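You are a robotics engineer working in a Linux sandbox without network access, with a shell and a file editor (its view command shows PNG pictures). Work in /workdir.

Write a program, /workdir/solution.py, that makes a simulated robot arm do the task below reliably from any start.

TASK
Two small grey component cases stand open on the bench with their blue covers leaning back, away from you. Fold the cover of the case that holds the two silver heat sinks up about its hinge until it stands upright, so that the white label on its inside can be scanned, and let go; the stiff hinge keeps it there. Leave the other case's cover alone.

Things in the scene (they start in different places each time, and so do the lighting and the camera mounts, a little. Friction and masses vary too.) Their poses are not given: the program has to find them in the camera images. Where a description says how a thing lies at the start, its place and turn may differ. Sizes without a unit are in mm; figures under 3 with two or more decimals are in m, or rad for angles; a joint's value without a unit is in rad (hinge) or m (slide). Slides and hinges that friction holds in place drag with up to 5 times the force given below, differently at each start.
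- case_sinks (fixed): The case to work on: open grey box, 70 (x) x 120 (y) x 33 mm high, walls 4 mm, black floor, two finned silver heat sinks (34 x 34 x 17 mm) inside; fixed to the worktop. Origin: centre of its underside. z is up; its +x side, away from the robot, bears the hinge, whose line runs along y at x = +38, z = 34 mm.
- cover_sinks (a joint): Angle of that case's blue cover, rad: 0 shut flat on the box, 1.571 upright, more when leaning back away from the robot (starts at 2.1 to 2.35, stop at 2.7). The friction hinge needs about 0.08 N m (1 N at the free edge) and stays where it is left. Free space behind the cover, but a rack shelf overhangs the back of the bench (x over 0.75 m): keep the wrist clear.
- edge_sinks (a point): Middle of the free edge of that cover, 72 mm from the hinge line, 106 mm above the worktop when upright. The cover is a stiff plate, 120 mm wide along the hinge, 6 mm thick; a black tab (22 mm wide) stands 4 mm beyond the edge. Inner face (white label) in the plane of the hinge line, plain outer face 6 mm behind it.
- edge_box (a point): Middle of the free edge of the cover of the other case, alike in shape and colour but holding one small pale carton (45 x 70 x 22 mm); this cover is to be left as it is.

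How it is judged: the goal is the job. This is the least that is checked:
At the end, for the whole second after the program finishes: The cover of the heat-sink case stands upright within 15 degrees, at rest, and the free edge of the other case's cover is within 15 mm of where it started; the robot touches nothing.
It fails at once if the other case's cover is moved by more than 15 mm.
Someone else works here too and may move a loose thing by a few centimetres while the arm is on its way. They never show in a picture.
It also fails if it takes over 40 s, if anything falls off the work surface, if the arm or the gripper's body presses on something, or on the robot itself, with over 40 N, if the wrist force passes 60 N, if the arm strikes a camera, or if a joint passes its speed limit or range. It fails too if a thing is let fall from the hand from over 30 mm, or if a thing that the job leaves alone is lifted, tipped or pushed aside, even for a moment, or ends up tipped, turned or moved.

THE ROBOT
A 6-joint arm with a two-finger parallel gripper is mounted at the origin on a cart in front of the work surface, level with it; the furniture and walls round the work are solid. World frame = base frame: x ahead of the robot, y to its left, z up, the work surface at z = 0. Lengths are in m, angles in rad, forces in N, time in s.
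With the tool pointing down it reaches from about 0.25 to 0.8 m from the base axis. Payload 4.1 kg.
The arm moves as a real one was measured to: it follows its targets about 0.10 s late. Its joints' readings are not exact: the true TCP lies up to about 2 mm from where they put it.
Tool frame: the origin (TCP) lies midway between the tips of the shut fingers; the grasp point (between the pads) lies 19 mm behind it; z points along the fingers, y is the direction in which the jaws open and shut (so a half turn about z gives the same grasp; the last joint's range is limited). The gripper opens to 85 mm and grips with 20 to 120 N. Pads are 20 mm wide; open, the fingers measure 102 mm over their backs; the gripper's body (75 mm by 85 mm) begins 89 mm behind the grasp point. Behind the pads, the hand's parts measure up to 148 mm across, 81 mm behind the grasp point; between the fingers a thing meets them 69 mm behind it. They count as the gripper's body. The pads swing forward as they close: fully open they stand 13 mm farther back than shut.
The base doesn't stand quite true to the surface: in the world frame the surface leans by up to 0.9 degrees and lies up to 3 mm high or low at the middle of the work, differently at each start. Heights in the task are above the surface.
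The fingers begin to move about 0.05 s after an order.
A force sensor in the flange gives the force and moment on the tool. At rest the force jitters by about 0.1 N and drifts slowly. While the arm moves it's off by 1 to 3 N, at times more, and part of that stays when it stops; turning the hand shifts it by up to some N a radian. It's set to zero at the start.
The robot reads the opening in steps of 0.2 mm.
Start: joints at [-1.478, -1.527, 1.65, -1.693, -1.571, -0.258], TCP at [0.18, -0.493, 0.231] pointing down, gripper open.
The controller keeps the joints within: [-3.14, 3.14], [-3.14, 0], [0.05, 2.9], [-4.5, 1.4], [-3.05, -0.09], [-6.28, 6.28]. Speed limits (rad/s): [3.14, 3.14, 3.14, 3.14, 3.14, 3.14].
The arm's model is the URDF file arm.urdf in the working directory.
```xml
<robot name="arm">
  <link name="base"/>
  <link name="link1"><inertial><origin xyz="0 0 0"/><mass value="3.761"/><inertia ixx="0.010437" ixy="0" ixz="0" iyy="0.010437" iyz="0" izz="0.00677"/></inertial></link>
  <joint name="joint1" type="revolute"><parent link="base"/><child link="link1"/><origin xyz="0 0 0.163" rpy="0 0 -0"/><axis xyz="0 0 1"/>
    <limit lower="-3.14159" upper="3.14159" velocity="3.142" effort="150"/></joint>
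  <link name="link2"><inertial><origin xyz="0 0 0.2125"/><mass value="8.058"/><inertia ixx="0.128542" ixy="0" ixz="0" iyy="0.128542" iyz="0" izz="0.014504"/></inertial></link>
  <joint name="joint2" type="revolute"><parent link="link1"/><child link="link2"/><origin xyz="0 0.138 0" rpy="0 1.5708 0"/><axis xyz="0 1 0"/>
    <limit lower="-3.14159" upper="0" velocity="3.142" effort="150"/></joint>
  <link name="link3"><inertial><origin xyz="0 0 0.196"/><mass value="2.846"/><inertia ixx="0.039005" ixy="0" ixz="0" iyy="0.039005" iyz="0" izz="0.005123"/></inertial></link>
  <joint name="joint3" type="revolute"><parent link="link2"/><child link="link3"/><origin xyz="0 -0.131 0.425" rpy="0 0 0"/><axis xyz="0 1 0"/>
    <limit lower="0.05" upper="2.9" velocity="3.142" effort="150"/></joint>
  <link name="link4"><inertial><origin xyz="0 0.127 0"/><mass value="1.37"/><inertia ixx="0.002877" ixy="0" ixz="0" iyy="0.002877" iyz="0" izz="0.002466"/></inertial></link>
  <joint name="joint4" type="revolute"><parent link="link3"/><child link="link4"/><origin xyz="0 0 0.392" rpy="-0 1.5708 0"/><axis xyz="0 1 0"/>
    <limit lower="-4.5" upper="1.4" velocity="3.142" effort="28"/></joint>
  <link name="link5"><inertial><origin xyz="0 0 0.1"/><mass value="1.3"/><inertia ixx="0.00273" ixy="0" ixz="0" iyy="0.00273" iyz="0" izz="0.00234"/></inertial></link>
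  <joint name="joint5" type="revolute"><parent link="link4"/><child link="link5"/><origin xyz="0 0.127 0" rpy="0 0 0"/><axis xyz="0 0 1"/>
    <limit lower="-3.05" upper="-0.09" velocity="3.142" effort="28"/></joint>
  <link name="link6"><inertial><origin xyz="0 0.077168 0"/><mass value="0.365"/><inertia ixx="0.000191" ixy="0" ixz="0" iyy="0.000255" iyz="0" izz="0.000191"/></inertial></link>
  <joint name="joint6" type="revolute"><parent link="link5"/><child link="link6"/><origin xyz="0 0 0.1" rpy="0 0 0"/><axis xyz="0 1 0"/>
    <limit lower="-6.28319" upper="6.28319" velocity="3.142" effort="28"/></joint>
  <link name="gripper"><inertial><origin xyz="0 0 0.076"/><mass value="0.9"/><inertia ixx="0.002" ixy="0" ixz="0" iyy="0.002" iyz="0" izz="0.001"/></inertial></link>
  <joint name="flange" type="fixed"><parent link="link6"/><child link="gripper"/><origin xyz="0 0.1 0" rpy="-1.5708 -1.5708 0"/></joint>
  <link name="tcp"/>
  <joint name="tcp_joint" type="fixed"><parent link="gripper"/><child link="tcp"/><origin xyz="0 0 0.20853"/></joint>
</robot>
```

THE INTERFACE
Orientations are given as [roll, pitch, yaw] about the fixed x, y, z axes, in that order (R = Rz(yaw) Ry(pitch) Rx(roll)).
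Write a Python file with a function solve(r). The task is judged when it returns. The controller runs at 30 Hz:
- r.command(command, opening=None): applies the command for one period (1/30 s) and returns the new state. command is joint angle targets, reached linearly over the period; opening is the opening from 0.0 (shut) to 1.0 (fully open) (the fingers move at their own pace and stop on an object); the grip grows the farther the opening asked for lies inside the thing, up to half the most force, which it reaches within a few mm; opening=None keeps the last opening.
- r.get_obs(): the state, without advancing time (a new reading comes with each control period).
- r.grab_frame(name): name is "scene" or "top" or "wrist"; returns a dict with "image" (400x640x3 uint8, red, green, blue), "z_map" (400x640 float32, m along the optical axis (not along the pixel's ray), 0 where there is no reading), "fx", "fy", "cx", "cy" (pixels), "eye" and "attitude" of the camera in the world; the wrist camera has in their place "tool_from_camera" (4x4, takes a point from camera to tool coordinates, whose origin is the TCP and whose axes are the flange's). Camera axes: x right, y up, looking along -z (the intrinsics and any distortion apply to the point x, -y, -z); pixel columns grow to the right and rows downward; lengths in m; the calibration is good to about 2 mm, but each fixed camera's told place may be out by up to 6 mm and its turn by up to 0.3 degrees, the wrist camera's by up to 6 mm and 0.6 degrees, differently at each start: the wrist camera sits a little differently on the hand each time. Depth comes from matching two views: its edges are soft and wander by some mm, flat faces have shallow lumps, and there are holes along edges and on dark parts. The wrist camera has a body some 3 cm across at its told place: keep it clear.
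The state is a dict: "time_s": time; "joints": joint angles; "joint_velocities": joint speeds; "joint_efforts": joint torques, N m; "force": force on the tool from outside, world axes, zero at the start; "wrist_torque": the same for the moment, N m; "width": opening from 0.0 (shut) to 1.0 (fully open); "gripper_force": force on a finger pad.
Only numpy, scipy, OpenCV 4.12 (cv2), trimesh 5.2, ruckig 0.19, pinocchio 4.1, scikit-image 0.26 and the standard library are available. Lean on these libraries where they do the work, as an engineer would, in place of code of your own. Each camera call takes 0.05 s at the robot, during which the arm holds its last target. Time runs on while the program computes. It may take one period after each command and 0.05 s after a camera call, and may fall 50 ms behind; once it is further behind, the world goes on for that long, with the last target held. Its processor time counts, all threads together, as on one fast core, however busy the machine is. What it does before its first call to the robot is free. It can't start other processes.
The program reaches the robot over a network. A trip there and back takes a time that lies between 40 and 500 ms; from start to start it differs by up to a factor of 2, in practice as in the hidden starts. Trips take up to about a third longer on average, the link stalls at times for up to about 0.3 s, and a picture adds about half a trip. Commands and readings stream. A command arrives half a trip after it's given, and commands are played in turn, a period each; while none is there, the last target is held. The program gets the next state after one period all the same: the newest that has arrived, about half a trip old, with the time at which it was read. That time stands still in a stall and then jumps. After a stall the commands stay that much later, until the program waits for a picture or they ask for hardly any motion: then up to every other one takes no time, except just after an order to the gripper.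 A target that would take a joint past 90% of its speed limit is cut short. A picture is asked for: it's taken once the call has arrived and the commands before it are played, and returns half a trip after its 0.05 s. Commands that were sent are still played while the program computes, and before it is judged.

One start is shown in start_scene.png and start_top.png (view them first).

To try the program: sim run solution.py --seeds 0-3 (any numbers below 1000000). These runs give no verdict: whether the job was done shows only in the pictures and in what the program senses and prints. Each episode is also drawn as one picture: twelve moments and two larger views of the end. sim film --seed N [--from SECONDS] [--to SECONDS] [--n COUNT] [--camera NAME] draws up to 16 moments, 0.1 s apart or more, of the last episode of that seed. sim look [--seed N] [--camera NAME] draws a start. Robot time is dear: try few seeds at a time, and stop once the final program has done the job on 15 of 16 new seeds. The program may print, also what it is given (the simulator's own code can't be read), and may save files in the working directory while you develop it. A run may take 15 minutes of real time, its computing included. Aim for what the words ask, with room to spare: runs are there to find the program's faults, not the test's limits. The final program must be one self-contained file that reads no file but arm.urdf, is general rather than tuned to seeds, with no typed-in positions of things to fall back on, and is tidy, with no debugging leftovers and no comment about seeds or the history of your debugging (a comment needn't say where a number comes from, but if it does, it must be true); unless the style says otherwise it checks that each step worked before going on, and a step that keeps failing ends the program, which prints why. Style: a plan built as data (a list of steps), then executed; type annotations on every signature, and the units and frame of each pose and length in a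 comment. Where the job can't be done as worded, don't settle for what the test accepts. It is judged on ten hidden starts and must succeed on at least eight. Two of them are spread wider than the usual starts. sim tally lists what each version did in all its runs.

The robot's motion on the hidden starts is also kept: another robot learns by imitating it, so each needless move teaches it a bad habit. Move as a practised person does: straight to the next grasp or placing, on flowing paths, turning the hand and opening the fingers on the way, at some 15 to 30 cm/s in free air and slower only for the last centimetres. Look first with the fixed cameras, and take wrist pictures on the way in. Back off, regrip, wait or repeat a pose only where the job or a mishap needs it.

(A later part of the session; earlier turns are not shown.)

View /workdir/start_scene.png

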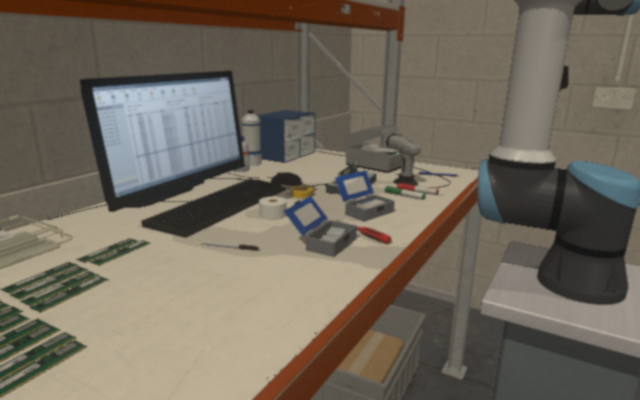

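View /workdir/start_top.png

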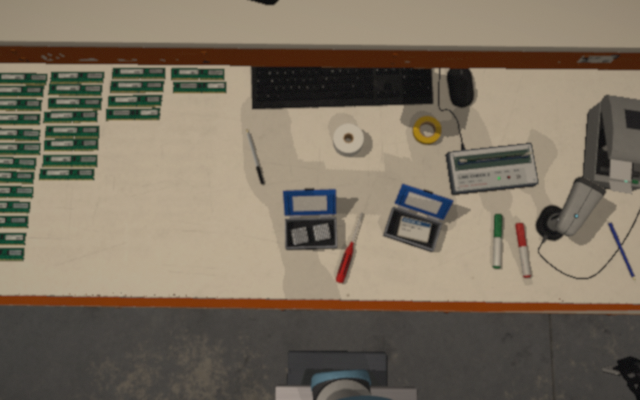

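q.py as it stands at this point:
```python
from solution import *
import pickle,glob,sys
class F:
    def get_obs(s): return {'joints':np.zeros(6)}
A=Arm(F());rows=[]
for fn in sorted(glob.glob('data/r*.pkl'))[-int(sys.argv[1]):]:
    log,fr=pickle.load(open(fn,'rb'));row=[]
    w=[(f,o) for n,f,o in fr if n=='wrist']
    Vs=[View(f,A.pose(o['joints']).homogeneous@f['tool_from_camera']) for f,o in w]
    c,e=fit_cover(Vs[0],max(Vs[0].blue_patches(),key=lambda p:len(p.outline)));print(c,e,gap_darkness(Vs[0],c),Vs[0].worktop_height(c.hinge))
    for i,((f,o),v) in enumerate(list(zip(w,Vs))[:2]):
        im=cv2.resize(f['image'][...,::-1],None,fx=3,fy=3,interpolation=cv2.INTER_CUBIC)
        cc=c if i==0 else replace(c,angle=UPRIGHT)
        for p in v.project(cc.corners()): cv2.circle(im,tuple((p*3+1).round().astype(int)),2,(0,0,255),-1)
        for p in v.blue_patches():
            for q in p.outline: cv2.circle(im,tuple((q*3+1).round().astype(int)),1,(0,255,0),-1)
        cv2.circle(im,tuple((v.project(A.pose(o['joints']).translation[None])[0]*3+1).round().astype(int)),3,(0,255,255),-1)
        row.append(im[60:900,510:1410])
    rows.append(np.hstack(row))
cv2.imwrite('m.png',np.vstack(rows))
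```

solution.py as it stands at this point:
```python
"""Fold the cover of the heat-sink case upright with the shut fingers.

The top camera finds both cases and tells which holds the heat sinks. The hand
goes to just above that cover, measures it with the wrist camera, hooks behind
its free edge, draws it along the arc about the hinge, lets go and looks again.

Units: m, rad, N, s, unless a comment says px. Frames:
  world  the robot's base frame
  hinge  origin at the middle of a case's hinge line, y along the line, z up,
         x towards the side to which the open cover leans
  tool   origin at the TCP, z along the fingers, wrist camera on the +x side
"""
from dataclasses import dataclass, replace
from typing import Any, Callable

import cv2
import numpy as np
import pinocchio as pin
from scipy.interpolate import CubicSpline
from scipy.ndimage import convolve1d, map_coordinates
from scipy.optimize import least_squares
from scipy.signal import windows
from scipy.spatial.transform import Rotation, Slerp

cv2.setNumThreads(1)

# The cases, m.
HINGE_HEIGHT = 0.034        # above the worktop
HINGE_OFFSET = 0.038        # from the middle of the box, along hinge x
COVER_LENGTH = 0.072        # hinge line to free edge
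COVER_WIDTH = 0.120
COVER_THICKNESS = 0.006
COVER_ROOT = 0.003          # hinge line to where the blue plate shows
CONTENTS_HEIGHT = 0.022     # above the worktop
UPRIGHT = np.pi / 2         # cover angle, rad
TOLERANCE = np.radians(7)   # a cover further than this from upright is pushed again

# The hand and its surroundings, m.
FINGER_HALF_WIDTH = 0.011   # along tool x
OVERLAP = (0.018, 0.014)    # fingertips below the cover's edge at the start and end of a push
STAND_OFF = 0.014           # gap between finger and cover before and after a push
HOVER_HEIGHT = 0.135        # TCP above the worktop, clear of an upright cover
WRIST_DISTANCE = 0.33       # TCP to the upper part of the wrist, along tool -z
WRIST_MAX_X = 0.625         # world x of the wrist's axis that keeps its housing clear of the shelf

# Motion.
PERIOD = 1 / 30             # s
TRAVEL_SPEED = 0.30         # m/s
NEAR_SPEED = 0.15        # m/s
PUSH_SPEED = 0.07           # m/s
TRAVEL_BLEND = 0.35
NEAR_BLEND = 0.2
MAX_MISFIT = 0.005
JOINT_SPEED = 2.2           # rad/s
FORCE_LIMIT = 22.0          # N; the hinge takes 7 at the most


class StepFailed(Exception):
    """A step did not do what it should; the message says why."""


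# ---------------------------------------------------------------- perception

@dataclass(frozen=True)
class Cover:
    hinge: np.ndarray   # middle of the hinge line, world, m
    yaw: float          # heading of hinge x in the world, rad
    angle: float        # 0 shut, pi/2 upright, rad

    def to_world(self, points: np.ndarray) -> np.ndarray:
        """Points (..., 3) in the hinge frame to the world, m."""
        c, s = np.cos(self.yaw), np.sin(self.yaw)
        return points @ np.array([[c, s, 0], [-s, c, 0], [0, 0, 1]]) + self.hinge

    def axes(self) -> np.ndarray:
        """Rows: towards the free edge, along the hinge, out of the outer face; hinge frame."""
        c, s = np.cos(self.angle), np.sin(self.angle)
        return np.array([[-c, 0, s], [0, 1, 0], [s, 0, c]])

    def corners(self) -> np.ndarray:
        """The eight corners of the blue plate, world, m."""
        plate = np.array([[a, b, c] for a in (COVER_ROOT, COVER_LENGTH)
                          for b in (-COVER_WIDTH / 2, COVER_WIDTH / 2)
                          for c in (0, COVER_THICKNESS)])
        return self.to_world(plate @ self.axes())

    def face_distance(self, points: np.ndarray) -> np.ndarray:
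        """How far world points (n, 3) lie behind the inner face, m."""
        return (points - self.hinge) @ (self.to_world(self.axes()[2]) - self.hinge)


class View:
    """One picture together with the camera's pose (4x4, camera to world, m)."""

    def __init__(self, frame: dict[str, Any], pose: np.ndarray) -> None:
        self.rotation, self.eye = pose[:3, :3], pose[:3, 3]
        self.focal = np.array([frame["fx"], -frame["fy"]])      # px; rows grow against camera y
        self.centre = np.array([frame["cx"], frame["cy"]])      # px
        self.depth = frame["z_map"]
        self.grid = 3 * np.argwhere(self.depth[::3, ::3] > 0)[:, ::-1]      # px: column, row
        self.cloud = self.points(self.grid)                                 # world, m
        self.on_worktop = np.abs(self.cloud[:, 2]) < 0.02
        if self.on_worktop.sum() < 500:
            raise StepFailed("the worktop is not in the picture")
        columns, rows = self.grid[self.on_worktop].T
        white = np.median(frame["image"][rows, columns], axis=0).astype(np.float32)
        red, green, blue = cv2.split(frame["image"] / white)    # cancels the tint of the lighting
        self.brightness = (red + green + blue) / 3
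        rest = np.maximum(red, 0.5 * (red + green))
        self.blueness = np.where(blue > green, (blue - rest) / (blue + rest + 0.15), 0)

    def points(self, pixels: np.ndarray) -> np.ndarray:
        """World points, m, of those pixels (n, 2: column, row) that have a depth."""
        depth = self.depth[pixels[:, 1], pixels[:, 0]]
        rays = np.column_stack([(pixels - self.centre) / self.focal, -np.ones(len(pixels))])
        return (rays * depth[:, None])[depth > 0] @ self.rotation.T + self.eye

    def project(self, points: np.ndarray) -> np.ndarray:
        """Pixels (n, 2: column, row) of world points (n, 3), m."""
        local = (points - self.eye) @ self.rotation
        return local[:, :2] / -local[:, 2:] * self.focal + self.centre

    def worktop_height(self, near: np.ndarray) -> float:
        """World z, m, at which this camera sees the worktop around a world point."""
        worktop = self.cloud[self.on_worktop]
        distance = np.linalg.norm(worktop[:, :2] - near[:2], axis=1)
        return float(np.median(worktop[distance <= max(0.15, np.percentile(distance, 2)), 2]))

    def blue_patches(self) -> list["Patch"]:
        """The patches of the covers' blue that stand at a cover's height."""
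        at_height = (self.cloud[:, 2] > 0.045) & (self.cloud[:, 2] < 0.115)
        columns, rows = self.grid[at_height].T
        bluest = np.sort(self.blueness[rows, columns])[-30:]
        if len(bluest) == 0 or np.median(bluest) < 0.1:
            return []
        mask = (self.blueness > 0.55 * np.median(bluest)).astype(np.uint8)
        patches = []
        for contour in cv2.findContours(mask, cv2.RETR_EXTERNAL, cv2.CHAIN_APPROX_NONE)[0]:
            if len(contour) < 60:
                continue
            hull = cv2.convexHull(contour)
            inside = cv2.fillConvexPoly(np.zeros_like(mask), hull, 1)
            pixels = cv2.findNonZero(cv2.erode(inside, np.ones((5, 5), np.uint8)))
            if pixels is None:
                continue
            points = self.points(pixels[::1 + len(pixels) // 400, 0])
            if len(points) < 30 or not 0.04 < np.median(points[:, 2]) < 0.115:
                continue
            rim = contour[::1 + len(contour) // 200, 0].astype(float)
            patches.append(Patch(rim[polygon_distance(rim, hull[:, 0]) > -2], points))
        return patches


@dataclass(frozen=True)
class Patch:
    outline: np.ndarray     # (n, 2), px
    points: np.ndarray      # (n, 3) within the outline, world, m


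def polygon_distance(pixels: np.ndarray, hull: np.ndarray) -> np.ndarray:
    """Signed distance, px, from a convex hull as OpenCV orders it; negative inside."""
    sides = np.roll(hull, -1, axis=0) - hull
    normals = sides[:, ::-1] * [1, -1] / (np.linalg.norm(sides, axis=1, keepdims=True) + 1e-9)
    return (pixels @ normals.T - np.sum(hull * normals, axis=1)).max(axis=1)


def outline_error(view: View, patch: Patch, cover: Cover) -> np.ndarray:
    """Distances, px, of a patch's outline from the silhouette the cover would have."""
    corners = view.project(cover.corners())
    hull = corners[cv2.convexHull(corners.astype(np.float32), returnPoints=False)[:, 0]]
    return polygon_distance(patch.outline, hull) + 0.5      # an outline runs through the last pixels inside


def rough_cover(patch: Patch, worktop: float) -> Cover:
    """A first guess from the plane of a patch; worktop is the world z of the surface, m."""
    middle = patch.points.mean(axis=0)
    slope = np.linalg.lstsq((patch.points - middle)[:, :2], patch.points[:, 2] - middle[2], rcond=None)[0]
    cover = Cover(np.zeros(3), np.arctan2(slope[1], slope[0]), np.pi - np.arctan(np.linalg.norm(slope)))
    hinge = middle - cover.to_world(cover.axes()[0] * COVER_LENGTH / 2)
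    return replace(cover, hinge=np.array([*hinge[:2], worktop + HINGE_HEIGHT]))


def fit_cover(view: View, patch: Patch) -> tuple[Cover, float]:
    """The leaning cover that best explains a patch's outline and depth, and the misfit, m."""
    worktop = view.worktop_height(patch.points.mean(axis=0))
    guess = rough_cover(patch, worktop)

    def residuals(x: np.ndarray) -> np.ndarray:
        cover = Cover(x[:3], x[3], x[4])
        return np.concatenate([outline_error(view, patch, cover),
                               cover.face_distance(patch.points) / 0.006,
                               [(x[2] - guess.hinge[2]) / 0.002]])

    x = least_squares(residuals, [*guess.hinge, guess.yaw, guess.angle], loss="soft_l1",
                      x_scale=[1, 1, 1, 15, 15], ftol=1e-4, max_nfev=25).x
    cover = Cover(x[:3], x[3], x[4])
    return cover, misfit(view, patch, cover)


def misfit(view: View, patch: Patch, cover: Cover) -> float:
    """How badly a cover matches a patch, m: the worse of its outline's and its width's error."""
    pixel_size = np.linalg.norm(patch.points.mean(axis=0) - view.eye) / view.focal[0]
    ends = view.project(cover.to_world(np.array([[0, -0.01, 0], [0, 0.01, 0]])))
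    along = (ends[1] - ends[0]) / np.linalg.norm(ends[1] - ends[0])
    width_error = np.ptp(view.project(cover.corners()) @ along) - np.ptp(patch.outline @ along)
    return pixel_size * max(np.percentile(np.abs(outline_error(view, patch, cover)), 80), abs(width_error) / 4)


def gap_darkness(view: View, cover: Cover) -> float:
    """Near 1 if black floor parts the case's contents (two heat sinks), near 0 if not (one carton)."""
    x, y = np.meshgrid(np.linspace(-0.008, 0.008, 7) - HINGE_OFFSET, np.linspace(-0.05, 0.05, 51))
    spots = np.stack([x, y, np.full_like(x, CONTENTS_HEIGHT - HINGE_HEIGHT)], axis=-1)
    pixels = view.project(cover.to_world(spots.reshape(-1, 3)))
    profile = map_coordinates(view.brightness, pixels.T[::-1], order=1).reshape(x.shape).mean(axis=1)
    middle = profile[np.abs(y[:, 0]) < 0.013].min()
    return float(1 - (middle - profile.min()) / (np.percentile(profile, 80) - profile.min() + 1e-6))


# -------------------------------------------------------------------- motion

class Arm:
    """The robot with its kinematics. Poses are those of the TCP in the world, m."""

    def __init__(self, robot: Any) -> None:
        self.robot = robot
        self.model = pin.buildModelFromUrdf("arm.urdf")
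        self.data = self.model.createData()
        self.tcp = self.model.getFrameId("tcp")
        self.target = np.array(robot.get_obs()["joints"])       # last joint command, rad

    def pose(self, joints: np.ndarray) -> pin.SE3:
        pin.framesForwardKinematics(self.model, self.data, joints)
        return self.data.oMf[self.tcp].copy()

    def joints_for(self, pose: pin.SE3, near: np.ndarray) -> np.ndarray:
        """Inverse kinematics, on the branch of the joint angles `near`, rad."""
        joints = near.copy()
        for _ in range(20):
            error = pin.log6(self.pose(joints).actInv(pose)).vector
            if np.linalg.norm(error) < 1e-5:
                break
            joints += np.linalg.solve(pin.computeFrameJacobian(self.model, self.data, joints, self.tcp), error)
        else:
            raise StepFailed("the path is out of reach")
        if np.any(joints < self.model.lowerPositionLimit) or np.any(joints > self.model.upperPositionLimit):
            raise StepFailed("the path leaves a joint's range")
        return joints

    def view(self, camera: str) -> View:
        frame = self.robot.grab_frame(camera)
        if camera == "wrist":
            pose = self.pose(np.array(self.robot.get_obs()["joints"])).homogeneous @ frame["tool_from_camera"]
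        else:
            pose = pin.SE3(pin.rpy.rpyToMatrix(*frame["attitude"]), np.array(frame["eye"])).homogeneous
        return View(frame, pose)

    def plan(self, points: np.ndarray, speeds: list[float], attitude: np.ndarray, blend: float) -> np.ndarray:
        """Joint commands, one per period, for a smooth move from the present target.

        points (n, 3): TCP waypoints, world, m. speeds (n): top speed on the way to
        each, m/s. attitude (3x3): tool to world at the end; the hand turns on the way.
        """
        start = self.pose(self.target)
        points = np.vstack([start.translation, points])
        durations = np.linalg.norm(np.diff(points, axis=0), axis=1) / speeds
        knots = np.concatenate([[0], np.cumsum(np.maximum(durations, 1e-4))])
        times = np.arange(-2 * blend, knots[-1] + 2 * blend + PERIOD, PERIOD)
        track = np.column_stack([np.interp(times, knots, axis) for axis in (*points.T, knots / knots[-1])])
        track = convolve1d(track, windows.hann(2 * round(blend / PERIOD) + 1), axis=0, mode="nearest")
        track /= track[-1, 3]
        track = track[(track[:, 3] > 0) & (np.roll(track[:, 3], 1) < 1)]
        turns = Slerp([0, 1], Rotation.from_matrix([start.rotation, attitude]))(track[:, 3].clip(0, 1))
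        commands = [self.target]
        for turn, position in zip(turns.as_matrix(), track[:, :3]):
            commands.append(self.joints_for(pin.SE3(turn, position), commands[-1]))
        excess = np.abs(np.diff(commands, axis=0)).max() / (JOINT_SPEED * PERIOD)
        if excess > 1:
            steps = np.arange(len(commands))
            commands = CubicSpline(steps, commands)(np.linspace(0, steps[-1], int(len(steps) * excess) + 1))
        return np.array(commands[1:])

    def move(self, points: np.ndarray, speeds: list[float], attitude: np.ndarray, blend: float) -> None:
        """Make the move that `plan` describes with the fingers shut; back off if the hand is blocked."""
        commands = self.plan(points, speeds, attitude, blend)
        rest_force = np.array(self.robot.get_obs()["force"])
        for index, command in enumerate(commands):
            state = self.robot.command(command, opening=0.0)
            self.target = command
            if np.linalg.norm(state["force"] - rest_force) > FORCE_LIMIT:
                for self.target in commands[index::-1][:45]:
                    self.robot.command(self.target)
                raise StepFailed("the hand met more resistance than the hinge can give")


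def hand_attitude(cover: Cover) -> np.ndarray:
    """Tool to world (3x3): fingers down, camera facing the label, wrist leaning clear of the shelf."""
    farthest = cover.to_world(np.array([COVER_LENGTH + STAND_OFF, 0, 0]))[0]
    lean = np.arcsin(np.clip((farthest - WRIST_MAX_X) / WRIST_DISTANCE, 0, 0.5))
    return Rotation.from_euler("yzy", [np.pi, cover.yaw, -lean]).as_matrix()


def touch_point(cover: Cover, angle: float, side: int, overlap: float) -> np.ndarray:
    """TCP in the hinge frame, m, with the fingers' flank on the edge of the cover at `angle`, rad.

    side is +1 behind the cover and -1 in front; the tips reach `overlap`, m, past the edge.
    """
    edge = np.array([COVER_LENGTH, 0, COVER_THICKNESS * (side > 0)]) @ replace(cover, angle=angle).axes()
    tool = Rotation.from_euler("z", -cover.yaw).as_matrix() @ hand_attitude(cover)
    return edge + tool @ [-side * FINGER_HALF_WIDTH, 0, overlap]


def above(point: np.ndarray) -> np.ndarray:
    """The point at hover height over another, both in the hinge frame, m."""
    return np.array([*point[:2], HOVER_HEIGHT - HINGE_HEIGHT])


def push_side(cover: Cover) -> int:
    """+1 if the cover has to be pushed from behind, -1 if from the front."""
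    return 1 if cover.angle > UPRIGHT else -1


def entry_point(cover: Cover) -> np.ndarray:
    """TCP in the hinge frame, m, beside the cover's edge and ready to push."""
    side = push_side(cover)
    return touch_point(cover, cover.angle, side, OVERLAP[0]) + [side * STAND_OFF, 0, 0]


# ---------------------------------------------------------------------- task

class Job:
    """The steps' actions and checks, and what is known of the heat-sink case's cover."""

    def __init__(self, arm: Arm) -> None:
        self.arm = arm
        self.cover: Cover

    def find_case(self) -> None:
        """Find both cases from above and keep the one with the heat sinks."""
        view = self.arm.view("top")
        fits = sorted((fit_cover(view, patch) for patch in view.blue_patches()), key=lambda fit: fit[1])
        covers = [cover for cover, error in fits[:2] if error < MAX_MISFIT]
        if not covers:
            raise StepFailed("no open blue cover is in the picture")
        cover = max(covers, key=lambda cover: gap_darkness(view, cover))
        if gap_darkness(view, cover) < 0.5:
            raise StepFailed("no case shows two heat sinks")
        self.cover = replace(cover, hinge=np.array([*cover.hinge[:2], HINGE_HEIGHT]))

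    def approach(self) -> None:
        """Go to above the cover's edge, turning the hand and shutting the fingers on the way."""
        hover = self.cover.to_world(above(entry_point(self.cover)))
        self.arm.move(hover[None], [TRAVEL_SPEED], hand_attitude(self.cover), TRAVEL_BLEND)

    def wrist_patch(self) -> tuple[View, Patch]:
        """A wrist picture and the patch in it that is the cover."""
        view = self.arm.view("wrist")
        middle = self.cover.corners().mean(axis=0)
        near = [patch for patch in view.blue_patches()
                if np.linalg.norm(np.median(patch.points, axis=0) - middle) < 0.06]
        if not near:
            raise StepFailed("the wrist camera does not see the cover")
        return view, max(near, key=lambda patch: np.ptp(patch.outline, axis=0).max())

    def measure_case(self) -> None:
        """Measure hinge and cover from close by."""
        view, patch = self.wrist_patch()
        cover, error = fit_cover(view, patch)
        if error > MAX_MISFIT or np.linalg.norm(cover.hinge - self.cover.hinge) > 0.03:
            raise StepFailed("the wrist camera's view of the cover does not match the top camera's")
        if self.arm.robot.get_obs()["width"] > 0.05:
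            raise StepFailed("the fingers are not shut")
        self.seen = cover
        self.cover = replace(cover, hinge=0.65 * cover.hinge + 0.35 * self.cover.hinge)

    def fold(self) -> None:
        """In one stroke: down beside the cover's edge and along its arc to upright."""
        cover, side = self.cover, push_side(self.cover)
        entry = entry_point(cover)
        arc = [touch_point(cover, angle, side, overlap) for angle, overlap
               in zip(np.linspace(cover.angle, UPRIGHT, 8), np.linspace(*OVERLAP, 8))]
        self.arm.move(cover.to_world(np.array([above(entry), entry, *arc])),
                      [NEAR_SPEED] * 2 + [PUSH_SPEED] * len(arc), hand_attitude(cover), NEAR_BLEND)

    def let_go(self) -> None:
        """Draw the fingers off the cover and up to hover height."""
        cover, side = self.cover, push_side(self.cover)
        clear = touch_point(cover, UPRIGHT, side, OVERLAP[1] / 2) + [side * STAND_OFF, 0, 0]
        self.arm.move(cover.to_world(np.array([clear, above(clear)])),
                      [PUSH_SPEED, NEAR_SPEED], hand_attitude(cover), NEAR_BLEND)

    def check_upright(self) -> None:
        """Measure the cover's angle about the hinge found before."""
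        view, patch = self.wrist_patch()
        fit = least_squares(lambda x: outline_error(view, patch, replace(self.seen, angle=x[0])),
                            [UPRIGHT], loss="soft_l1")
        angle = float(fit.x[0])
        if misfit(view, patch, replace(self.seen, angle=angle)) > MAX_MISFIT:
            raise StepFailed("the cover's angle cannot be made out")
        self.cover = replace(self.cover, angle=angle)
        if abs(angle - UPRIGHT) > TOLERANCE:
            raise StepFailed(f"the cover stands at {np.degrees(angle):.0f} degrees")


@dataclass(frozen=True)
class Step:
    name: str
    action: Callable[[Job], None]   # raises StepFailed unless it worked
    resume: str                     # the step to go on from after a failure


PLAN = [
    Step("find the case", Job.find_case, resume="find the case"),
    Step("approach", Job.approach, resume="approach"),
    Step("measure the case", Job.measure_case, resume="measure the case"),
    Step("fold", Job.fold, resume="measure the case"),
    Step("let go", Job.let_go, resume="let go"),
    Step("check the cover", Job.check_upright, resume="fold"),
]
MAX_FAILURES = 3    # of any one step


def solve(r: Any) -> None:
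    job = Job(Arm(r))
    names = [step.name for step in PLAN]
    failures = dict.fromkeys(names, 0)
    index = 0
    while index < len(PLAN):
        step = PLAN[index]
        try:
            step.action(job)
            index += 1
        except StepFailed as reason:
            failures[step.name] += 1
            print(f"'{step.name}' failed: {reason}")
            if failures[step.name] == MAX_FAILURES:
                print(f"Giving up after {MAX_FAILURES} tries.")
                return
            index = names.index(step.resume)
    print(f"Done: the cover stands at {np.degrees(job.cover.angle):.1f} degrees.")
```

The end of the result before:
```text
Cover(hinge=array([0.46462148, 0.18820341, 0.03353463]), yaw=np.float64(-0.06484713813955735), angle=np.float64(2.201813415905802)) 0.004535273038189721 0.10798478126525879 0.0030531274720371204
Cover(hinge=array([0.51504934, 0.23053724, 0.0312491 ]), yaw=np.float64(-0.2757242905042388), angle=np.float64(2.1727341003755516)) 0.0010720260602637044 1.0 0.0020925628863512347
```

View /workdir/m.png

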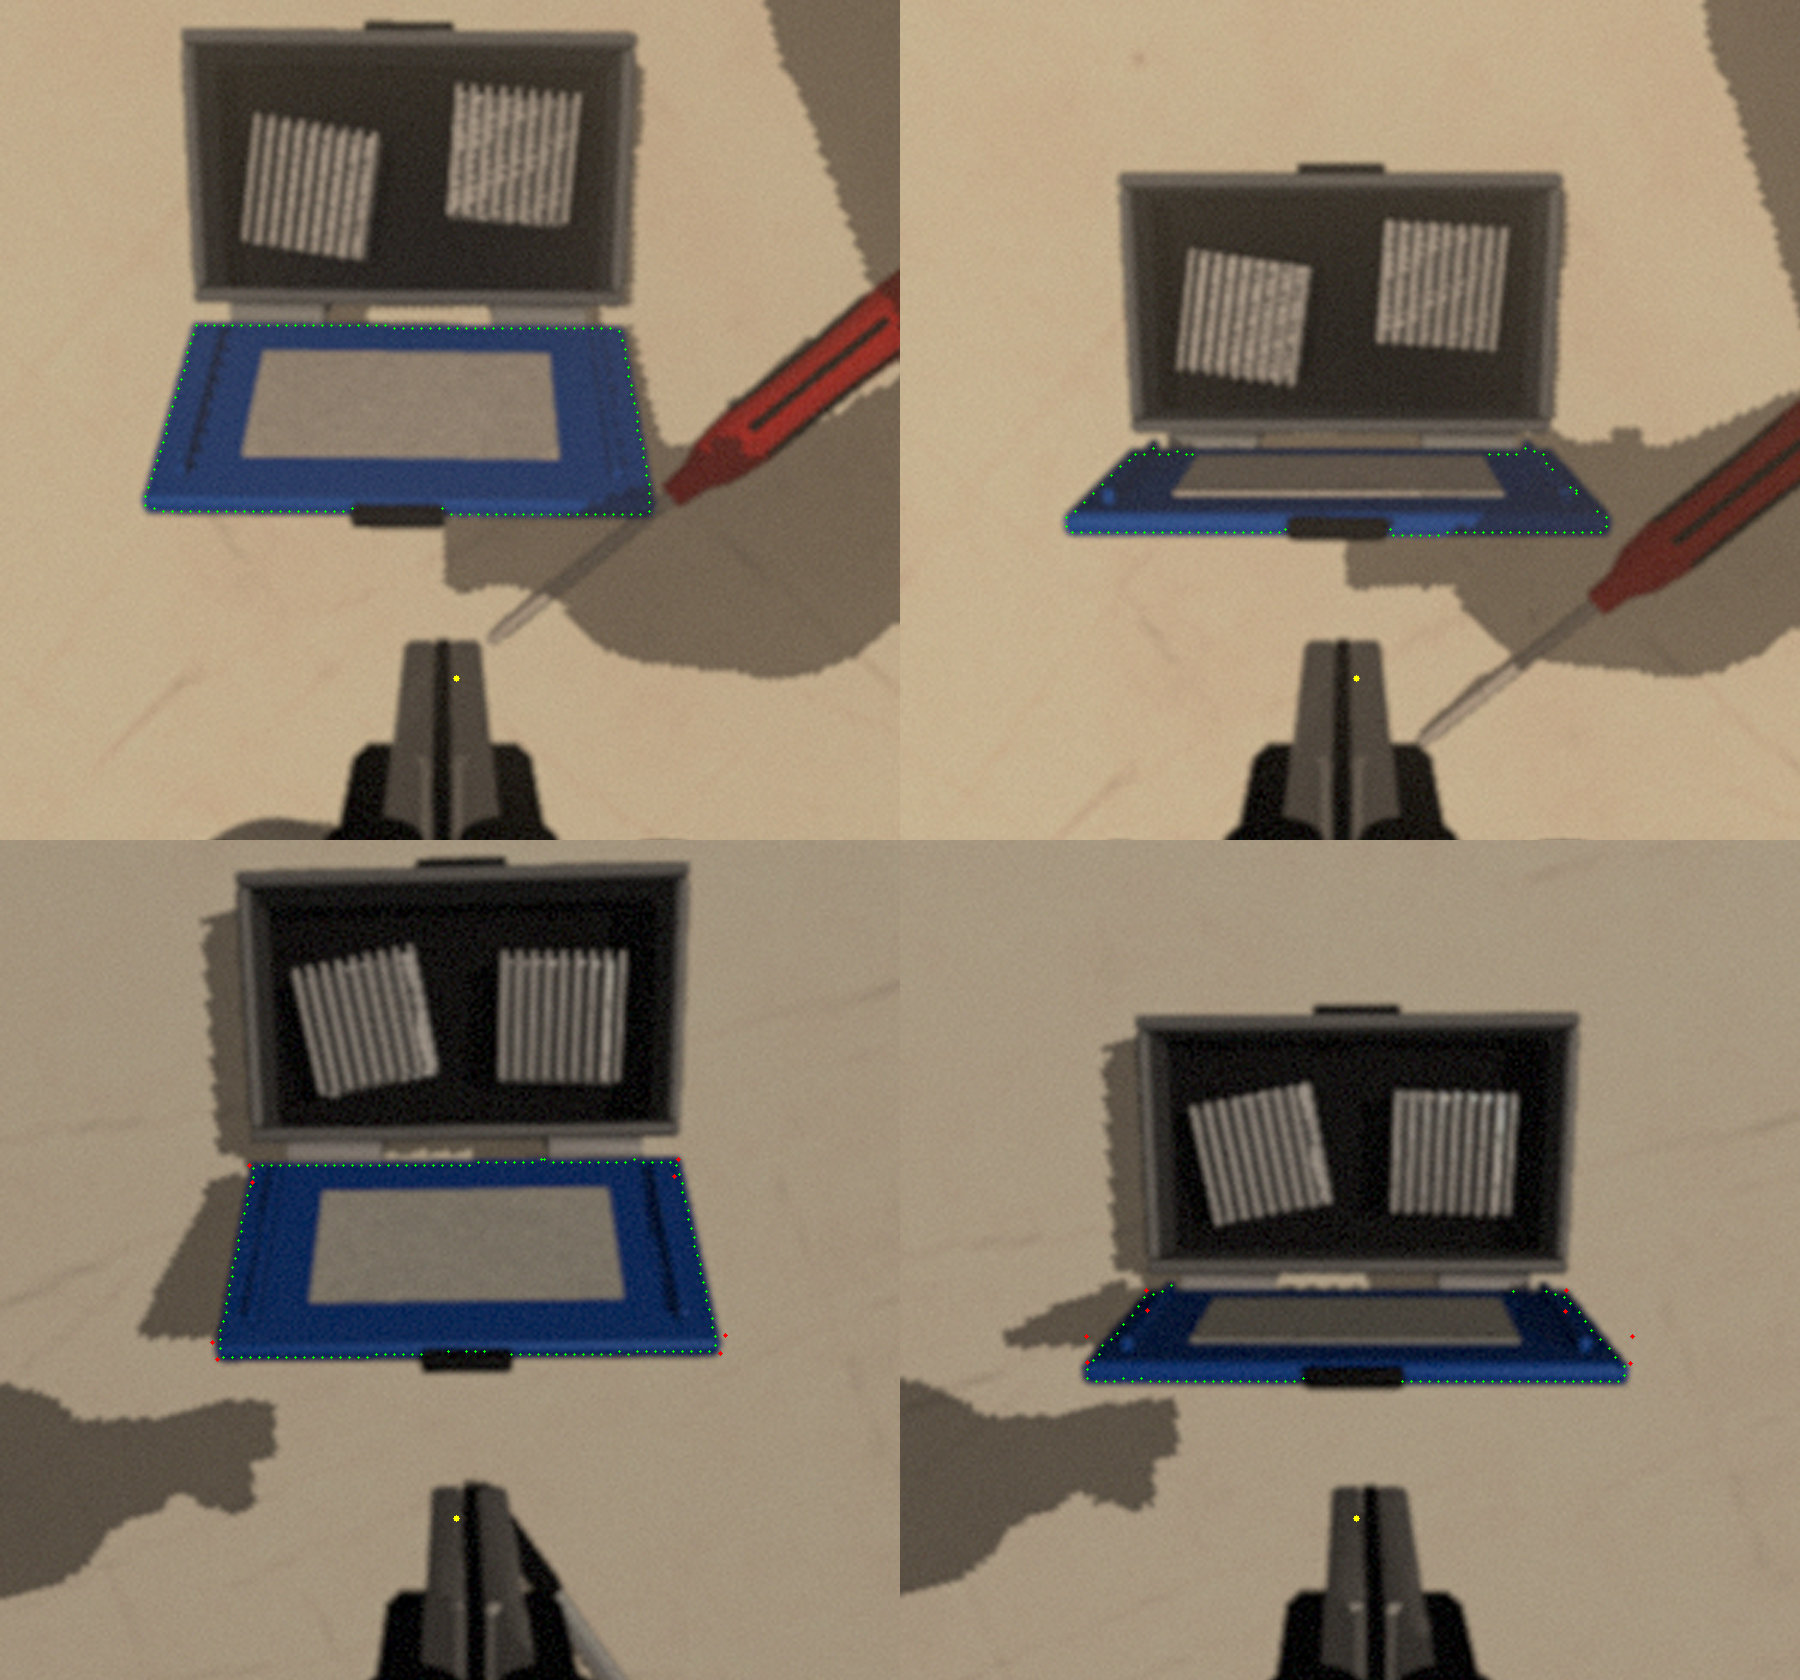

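```bash
cd /workdir; python3 - <<'E'
s=open('solution.py').read()
def rep(a,b):
    global s
    assert a in s,a
    s=s.replace(a,b)
rep("CONTENTS_HEIGHT =","TAB_LENGTH = 0.004          # beyond the middle of the free edge\nCONTENTS_HEIGHT =")
rep("FINGER_HALF_WIDTH = 0.011","FINGER_HALF_WIDTH = 0.010")
rep("OVERLAP = (0.018, 0.014)    # fingertips below the cover's edge at","OVERLAP = (0.021, 0.017)    # fingertips below the cover's tab at")
rep("HOVER_HEIGHT = 0.135 ","HOVER_HEIGHT = 0.140 ")
rep("edge = np.array([COVER_LENGTH, 0,","edge = np.array([COVER_LENGTH + TAB_LENGTH, 0,")
rep("fingers' flank on the edge of the cover","fingers' flank on the tab of the cover")
rep("m, past the edge.","m, past the tab.")
rep("NEAR_SPEED = 0.15        # m/s","NEAR_SPEED = 0.15           # m/s")
rep("TRAVEL_BLEND = 0.35\nNEAR_BLEND = 0.2\nMAX_MISFIT = 0.005\n","TRAVEL_BLEND = 0.35         # s; a change of velocity is spread over twice this time\nNEAR_BLEND = 0.2            # s\n")
rep("FORCE_LIMIT = 22.0          # N; the hinge takes 7 at the most\n","FORCE_LIMIT = 25.0          # N; well over the hinge's drag plus the sensor's error\n\n# Perception.\nMAX_MISFIT = 0.006          # m, between a patch's outline and the cover fitted to it\nMIN_GAP_DARKNESS = 0.5      # parts two heat sinks from one carton\nWRIST_WEIGHT = 0.7          # of the wrist camera's hinge position against the top camera's\n")
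rep("0.65 * cover.hinge + 0.35 * self.cover.hinge","WRIST_WEIGHT * cover.hinge + (1 - WRIST_WEIGHT) * self.cover.hinge")
rep("""        if gap_darkness(view, cover) < 0.5:
""","""        if len(covers) < 2 and gap_darkness(view, cover) < MIN_GAP_DARKNESS:
""")
rep("""        if self.arm.robot.get_obs()["width"] > 0.05:
            raise StepFailed("the fingers are not shut")
""","""        if gap_darkness(view, cover) < MIN_GAP_DARKNESS:
            raise StepFailed("the case under the hand does not hold two heat sinks")
""")
rep("""TRAVEL_BLEND)
""","""TRAVEL_BLEND)
        if self.arm.robot.get_obs()["width"] > 0.05:
            raise StepFailed("the fingers are not shut")
""")
rep('''"""Measure hinge and cover from close by."""''','''"""Measure hinge and cover from close by, and confirm the contents."""''')
rep("        self.cover: Cover\n","        self.cover: Cover   # best estimate from both cameras\n        self.seen: Cover    # by the wrist camera alone, so that its mounting error cancels in the last check\n")
rep("        each, m/s. attitude (3x3): tool to world at the end; the hand turns on the way.\n","        each, m/s. attitude (3x3): tool to world at the end; the hand turns on the way.\n        blend: half the length, s, of the filter that rounds the start, corners and stop.\n")
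rep("""        track = convolve1d(track, windows.hann(2 * round(blend / PERIOD) + 1), axis=0, mode="nearest")
        track /= track[-1, 3]
        track = track[(track[:, 3] > 0) & (np.roll(track[:, 3], 1) < 1)]
""","""        window = windows.hann(2 * round(blend / PERIOD) + 1)
        track = convolve1d(track, window / window.sum(), axis=0, mode="nearest")    # x, y, z, progress
        track = track[1:][np.diff(track[:, 3]) > 1e-9]
""")
rep("""                for self.target in commands[index::-1][:45]:
                    self.robot.command(self.target)
""","""                for retreat in commands[index::-1][:RETREAT_PERIODS]:
                    self.robot.command(retreat)
                    self.target = retreat
""")
rep("FORCE_LIMIT =","RETREAT_PERIODS = 60        # how much of its path a blocked hand retraces\nFORCE_LIMIT =")
# Patch ahead of View
i=s.index("@dataclass(frozen=True)\nclass Patch"); j=s.index("def polygon_distance"); p=s[i:j]; s=s[:i]+s[j:]
rep("class View:",p+"class View:"); rep('list["Patch"]','list[Patch]')
rep("    def pose(self, joints: np.ndarray) -> pin.SE3:\n",'    def pose(self, joints: np.ndarray) -> pin.SE3:\n        """Forward kinematics of joint angles, rad."""\n')
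rep("    def view(self, camera: str) -> View:\n",'    def view(self, camera: str) -> View:\n        """Take a picture and work out the camera\'s pose in the world."""\n')
open('solution.py','w').write(s)
E
cat > t.py <<'E'
from solution import *
import pickle,glob,sys
class F:
    def get_obs(s): return {'joints':np.zeros(6)}
A=Arm(F())
for fn in sorted(glob.glob('data/r*.pkl'))[-int(sys.argv[1]):]:
    log,fr=pickle.load(open(fn,'rb'))
    P=np.array([A.pose(c).translation for c,o in log]);Fo=np.array([o['force'] for c,o in log]);T=[o['time_s'] for c,o in log]
    if len(sys.argv)>2:
        for i in range(1,len(log),3): print(round(T[i],2),(P[i]*1000).round(),round(np.linalg.norm(P[i]-P[i-1])*30,3),Fo[i].round(1),round(log[i][1]['width'],2))
    w=[(f,o) for n,f,o in fr if n=='wrist']
    v=View(w[0][0],A.pose(w[0][1]['joints']).homogeneous@w[0][0]['tool_from_camera'])
    c,e=min((fit_cover(v,p) for p in v.blue_patches()),key=lambda f:np.linalg.norm(f[0].hinge[:2]-P[-1,:2]))
    out=f'{(c.hinge*1000).round()} mis {e*1000:.1f} gap {gap_darkness(v,c):.2f} Fmax {np.linalg.norm(Fo,axis=1).max():.1f} settle {np.abs(w[0][1]["joint_velocities"]).max():.3f}'
    wr=[(A.pose(q)*pin.SE3(np.eye(3),np.array([0,0,-.33]))).translation[0] for q,o in log]; out+=f' wristx {max(wr):.3f}'
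    f=fr[-1][1];s=View(f,pin.SE3(pin.rpy.rpyToMatrix(*f['attitude']),np.array(f['eye'])).homogeneous)
    for p in s.blue_patches():
        if np.linalg.norm(np.median(p.points,axis=0)-c.hinge)<.07:
            x=least_squares(lambda x:np.r_[outline_error(s,p,Cover(x[:3],c.yaw,x[3])),(x[:3]-c.hinge)/.008],[*c.hinge,UPRIGHT],loss='soft_l1').x
            out+=f' scene angle {np.degrees(x[3]):.1f}'
    print(out)
E
python3 t.py 1 v;  cat solution.py tail.py > dev.py; sim run dev.py --seeds 3-8 | grep -v drawn; python3 t.py 6
```

```text
0.3 [ 180. -493.  231.] 0.004 [ 0.1 -0.2  0.1] 1.0
0.4 [ 182. -491.  231.] 0.035 [ 0.2 -0.2 -0.1] 0.96
0.5 [ 185. -484.  230.] 0.106 [-0.3 -0.4 -0.1] 0.79
0.6 [ 194. -470.  228.] 0.194 [-0.5 -1.  -0.4] 0.61
0.68 [ 206. -449.  225.] 0.265 [-0.3 -1.1  0.5] 0.46
0.8 [ 220. -424.  222.] 0.296 [-1.1 -1.3  1.2] 0.26
0.9 [ 234. -398.  218.] 0.3 [-0.2 -1.8  0.5] 0.08
1.0 [ 249. -372.  215.] 0.3 [-0.5 -0.1  0.9] 0.0
1.09 [ 264. -346.  211.] 0.3 [-0.1 -1.1  0.4] 0.0
1.2 [ 279. -320.  207.] 0.3 [-1.5 -0.8 -0.3] 0.0
1.3 [ 293. -295.  204.] 0.3 [-0.5 -2.1 -0.3] 0.0
1.4 [ 308. -269.  200.] 0.3 [ 0.2 -1.9 -1.3] 0.0
1.48 [ 323. -243.  197.] 0.3 [ 0.2 -1.3 -1.3] 0.0
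1.6 [ 338. -217.  193.] 0.3 [-0.5 -0.1 -0.3] 0.0
1.7 [ 352. -191.  190.] 0.3 [-0.7 -1.5 -0.6] 0.0
1.79 [ 367. -165.  186.] 0.3 [-1.3 -1.3 -0.6] 0.0
1.9 [ 382. -139.  183.] 0.3 [-1.5 -1.4  1.5] 0.0
2.0 [ 397. -113.  179.] 0.3 [-2.4 -0.1 -0.5] 0.0
2.09 [411. -87. 176.] 0.3 [-0.9 -1.1 -0.2] 0.0
2.2 [426. -62. 172.] 0.3 [-1.7 -0.2 -0.8] 0.0
2.29 [441. -36. 168.] 0.3 [-0.7 -1.1 -0.5] 0.0
2.4 [456. -10. 165.] 0.3 [-2.6 -0.7  0.4] 0.0
2.48 [470.  16. 161.] 0.3 [-1.8 -1.1  0.2] 0.0
2.59 [485.  42. 158.] 0.3 [-1.5 -0.7  0.4] 0.0
2.7 [500.  68. 154.] 0.3 [-2.3 -1.4 -0.1] 0.0
2.8 [515.  94. 151.] 0.3 [-2.6 -1.  -1.5] 0.0
2.9 [529. 120. 147.] 0.3 [-2.9  0.2 -0.5] 0.0
2.99 [544. 145. 144.] 0.297 [-1.4 -1.5  0.4] 0.0
3.1 [558. 170. 140.] 0.269 [-1.8 -0.2 -0.5] 0.0
3.19 [569. 189. 138.] 0.202 [-2.5 -0.8 -0.1] 0.0
3.3 [576. 202. 136.] 0.114 [-1.7 -1.   0.3] 0.0
3.38 [579. 207. 135.] 0.041 [-2.   0.2  0.2] 0.0
3.5 [580. 208. 135.] 0.005 [-1.8  0.2  0.2] 0.0
3.81 [580. 209. 135.] 0.002 [-2.4 -0.3  0. ] 0.0
3.91 [581. 209. 133.] 0.034 [-2.3 -0.6  0.1] 0.0
4.01 [582. 210. 126.] 0.102 [-1.9 -0.5  0.5] 0.0
4.11 [583. 210. 112.] 0.146 [-2.3 -0.3  1.4] 0.0
4.2 [583. 211.  97.] 0.15 [-2.5  0.2  1.3] 0.0
4.31 [582. 211.  83.] 0.135 [-1.7 -0.2  0.4] 0.0
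4.41 [580. 211.  73.] 0.081 [-2.6 -0.2  0.3] 0.0
4.51 [575. 213.  71.] 0.063 [-2.8  0.1  0.5] 0.0
4.61 [568. 215.  72.] 0.066 [-1.4 -1.  -0.3] 0.0
4.71 [563. 216.  75.] 0.069 [-1.5 -0.7  0.1] 0.0
4.73 [557. 218.  79.] 0.07 [-1.  -0.2  0.3] 0.0
4.91 [552. 219.  83.] 0.07 [-0.2 -1.3  0. ] 0.0
5.0 [545. 221.  86.] 0.07 [ 1.9 -1.  -0.1] 0.0
5.1 [539. 223.  88.] 0.068 [ 2.4 -1.8  1.1] -0.0
5.19 [534. 224.  90.] 0.049 [ 1.9 -1.6  2.2] -0.0
5.31 [531. 225.  90.] 0.016 [ 1.2 -1.1  2.3] -0.0
5.41 [531. 225.  90.] 0.001 [ 0.2 -0.4  2.6] -0.0
5.5 [531. 225.  90.] 0.01 [-0.7 -1.1  1.8] -0.0
5.6 [534. 224.  92.] 0.041 [-0.2 -0.3  1.7] -0.0
5.71 [539. 223.  95.] 0.067 [ 0.  -0.6  1.2] -0.0
5.81 [543. 222. 102.] 0.093 [-2.3 -0.1 -0.3] 0.0
5.91 [544. 221. 114.] 0.135 [-2.3 -0.2 -0.2] 0.0
6.01 [544. 221. 126.] 0.109 [-2.2 -0.1 -1. ] 0.0
6.11 [544. 221. 132.] 0.037 [-1.9 -0.3 -0.9] 0.0
6.2 [544. 221. 133.] 0.002 [-1.3  0.1 -0.4] 0.0
6.55 [544. 221. 133.] 0.0 [-2.2 -0.1 -0.5] 0.0
6.67 [544. 221. 133.] 0.0 [-2.5 -0.3 -0.5] 0.0
6.75 [544. 221. 133.] 0.0 [-2.4 -0.1 -0.5] 0.0
[515. 231.  31.] mis 1.1 gap 1.00 Fmax 3.9 settle 0.009 wristx 0.583 scene angle 95.3
seed 3: ran (7.68 s)
  peaks (forces smoothed over 0.04 s; joint_speed as a share of its limit): {'wrist_N': 9.81, 'joint_speed': 0.48}
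  printed:
    find the case 0.1167 [499.  -81.8  34. ] 11.0 2.247
    measure the case 2.8583 [498.8 -77.2  29.3] 11.2 2.259
    check the cover 5.675 [498.8 -78.6  30.7] 11.2 1.561
    Done: the cover stands at 89.5 degrees.
seed 4: ran (9.1 s)
  peaks (forces smoothed over 0.04 s; joint_speed as a share of its limit): {'wrist_N': 9.07, 'joint_speed': 0.44}
  printed:
    find the case 0.1917 [548.3 179.7  34. ] 3.9 2.26
    measure the case 3.8417 [552.2 179.2  28.3] 5.0 2.283
    check the cover 6.9083 [551.  179.4  30. ] 5.0 1.529
    Done: the cover stands at 87.6 degrees.
seed 5: ran (7.47 s)
  peaks (forces smoothed over 0.04 s; joint_speed as a share of its limit): {'wrist_N': 10.7, 'joint_speed': 0.61}
  printed:
    find the case 0.1167 [ 551.4 -204.7   34. ] -23.1 2.092
    measure the case 2.7917 [ 551.  -200.8   24. ] -23.7 2.126
    check the cover 5.4917 [ 551.1 -201.9   27. ] -23.7 1.506
    Done: the cover stands at 86.3 degrees.
seed 6: ran (8.41 s)
  peaks (forces smoothed over 0.04 s; joint_speed as a share of its limit): {'wrist_N': 4.93, 'joint_speed': 0.51}
  printed:
    find the case 0.15 [489.8 153.6  34. ] -11.1 2.076
    measure the case 3.625 [491.6 158.9  36.4] -10.7 2.083
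    check the cover 6.275 [491.1 157.3  35.7] -10.7 1.565
    Done: the cover stands at 89.6 degrees.
seed 7: ran (7.62 s)
  peaks (forces smoothed over 0.04 s; joint_speed as a share of its limit): {'wrist_N': 6.09, 'joint_speed': 0.49}
  printed:
    find the case 0.1167 [ 580.7 -100.9   34. ] -5.8 2.049
    measure the case 3.0833 [ 578.6 -102.5   32.1] -5.4 2.072
    check the cover 5.6333 [ 579.2 -102.    32.7] -5.4 1.581
    Done: the cover stands at 90.6 degrees.
seed 8: ran (8.18 s)
  peaks (forces smoothed over 0.04 s; joint_speed as a share of its limit): {'wrist_N': 6.01, 'joint_speed': 0.51}
  printed:
    find the case 0.1333 [505.5 121.9  34. ] -12.0 2.052
    measure the case 3.55 [508.6 125.   31.2] -11.4 2.083
    check the cover 6.1583 [507.7 124.1  32. ] -11.4 1.571
    Done: the cover stands at 90.0 degrees.
6 run
[499. -77.  29.] mis 1.2 gap 0.94 Fmax 9.7 settle 0.012 wristx 0.574 scene angle 93.9
[ 551. -201.   24.] mis 1.0 gap 0.95 Fmax 14.7 settle 0.024 wristx 0.609 scene angle 86.9
[492. 159.  36.] mis 0.8 gap 1.00 Fmax 8.4 settle 0.016 wristx 0.556 scene angle 88.5
[552. 179.  28.] mis 0.9 gap 0.99 Fmax 12.1 settle 0.005 wristx 0.620 scene angle 89.7
[ 579. -103.   32.] mis 1.2 gap 1.00 Fmax 6.2 settle 0.013 wristx 0.606 scene angle 88.7
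[509. 125.  31.] mis 1.0 gap 0.91 Fmax 9.9 settle 0.014 wristx 0.573 scene angle 92.2
```

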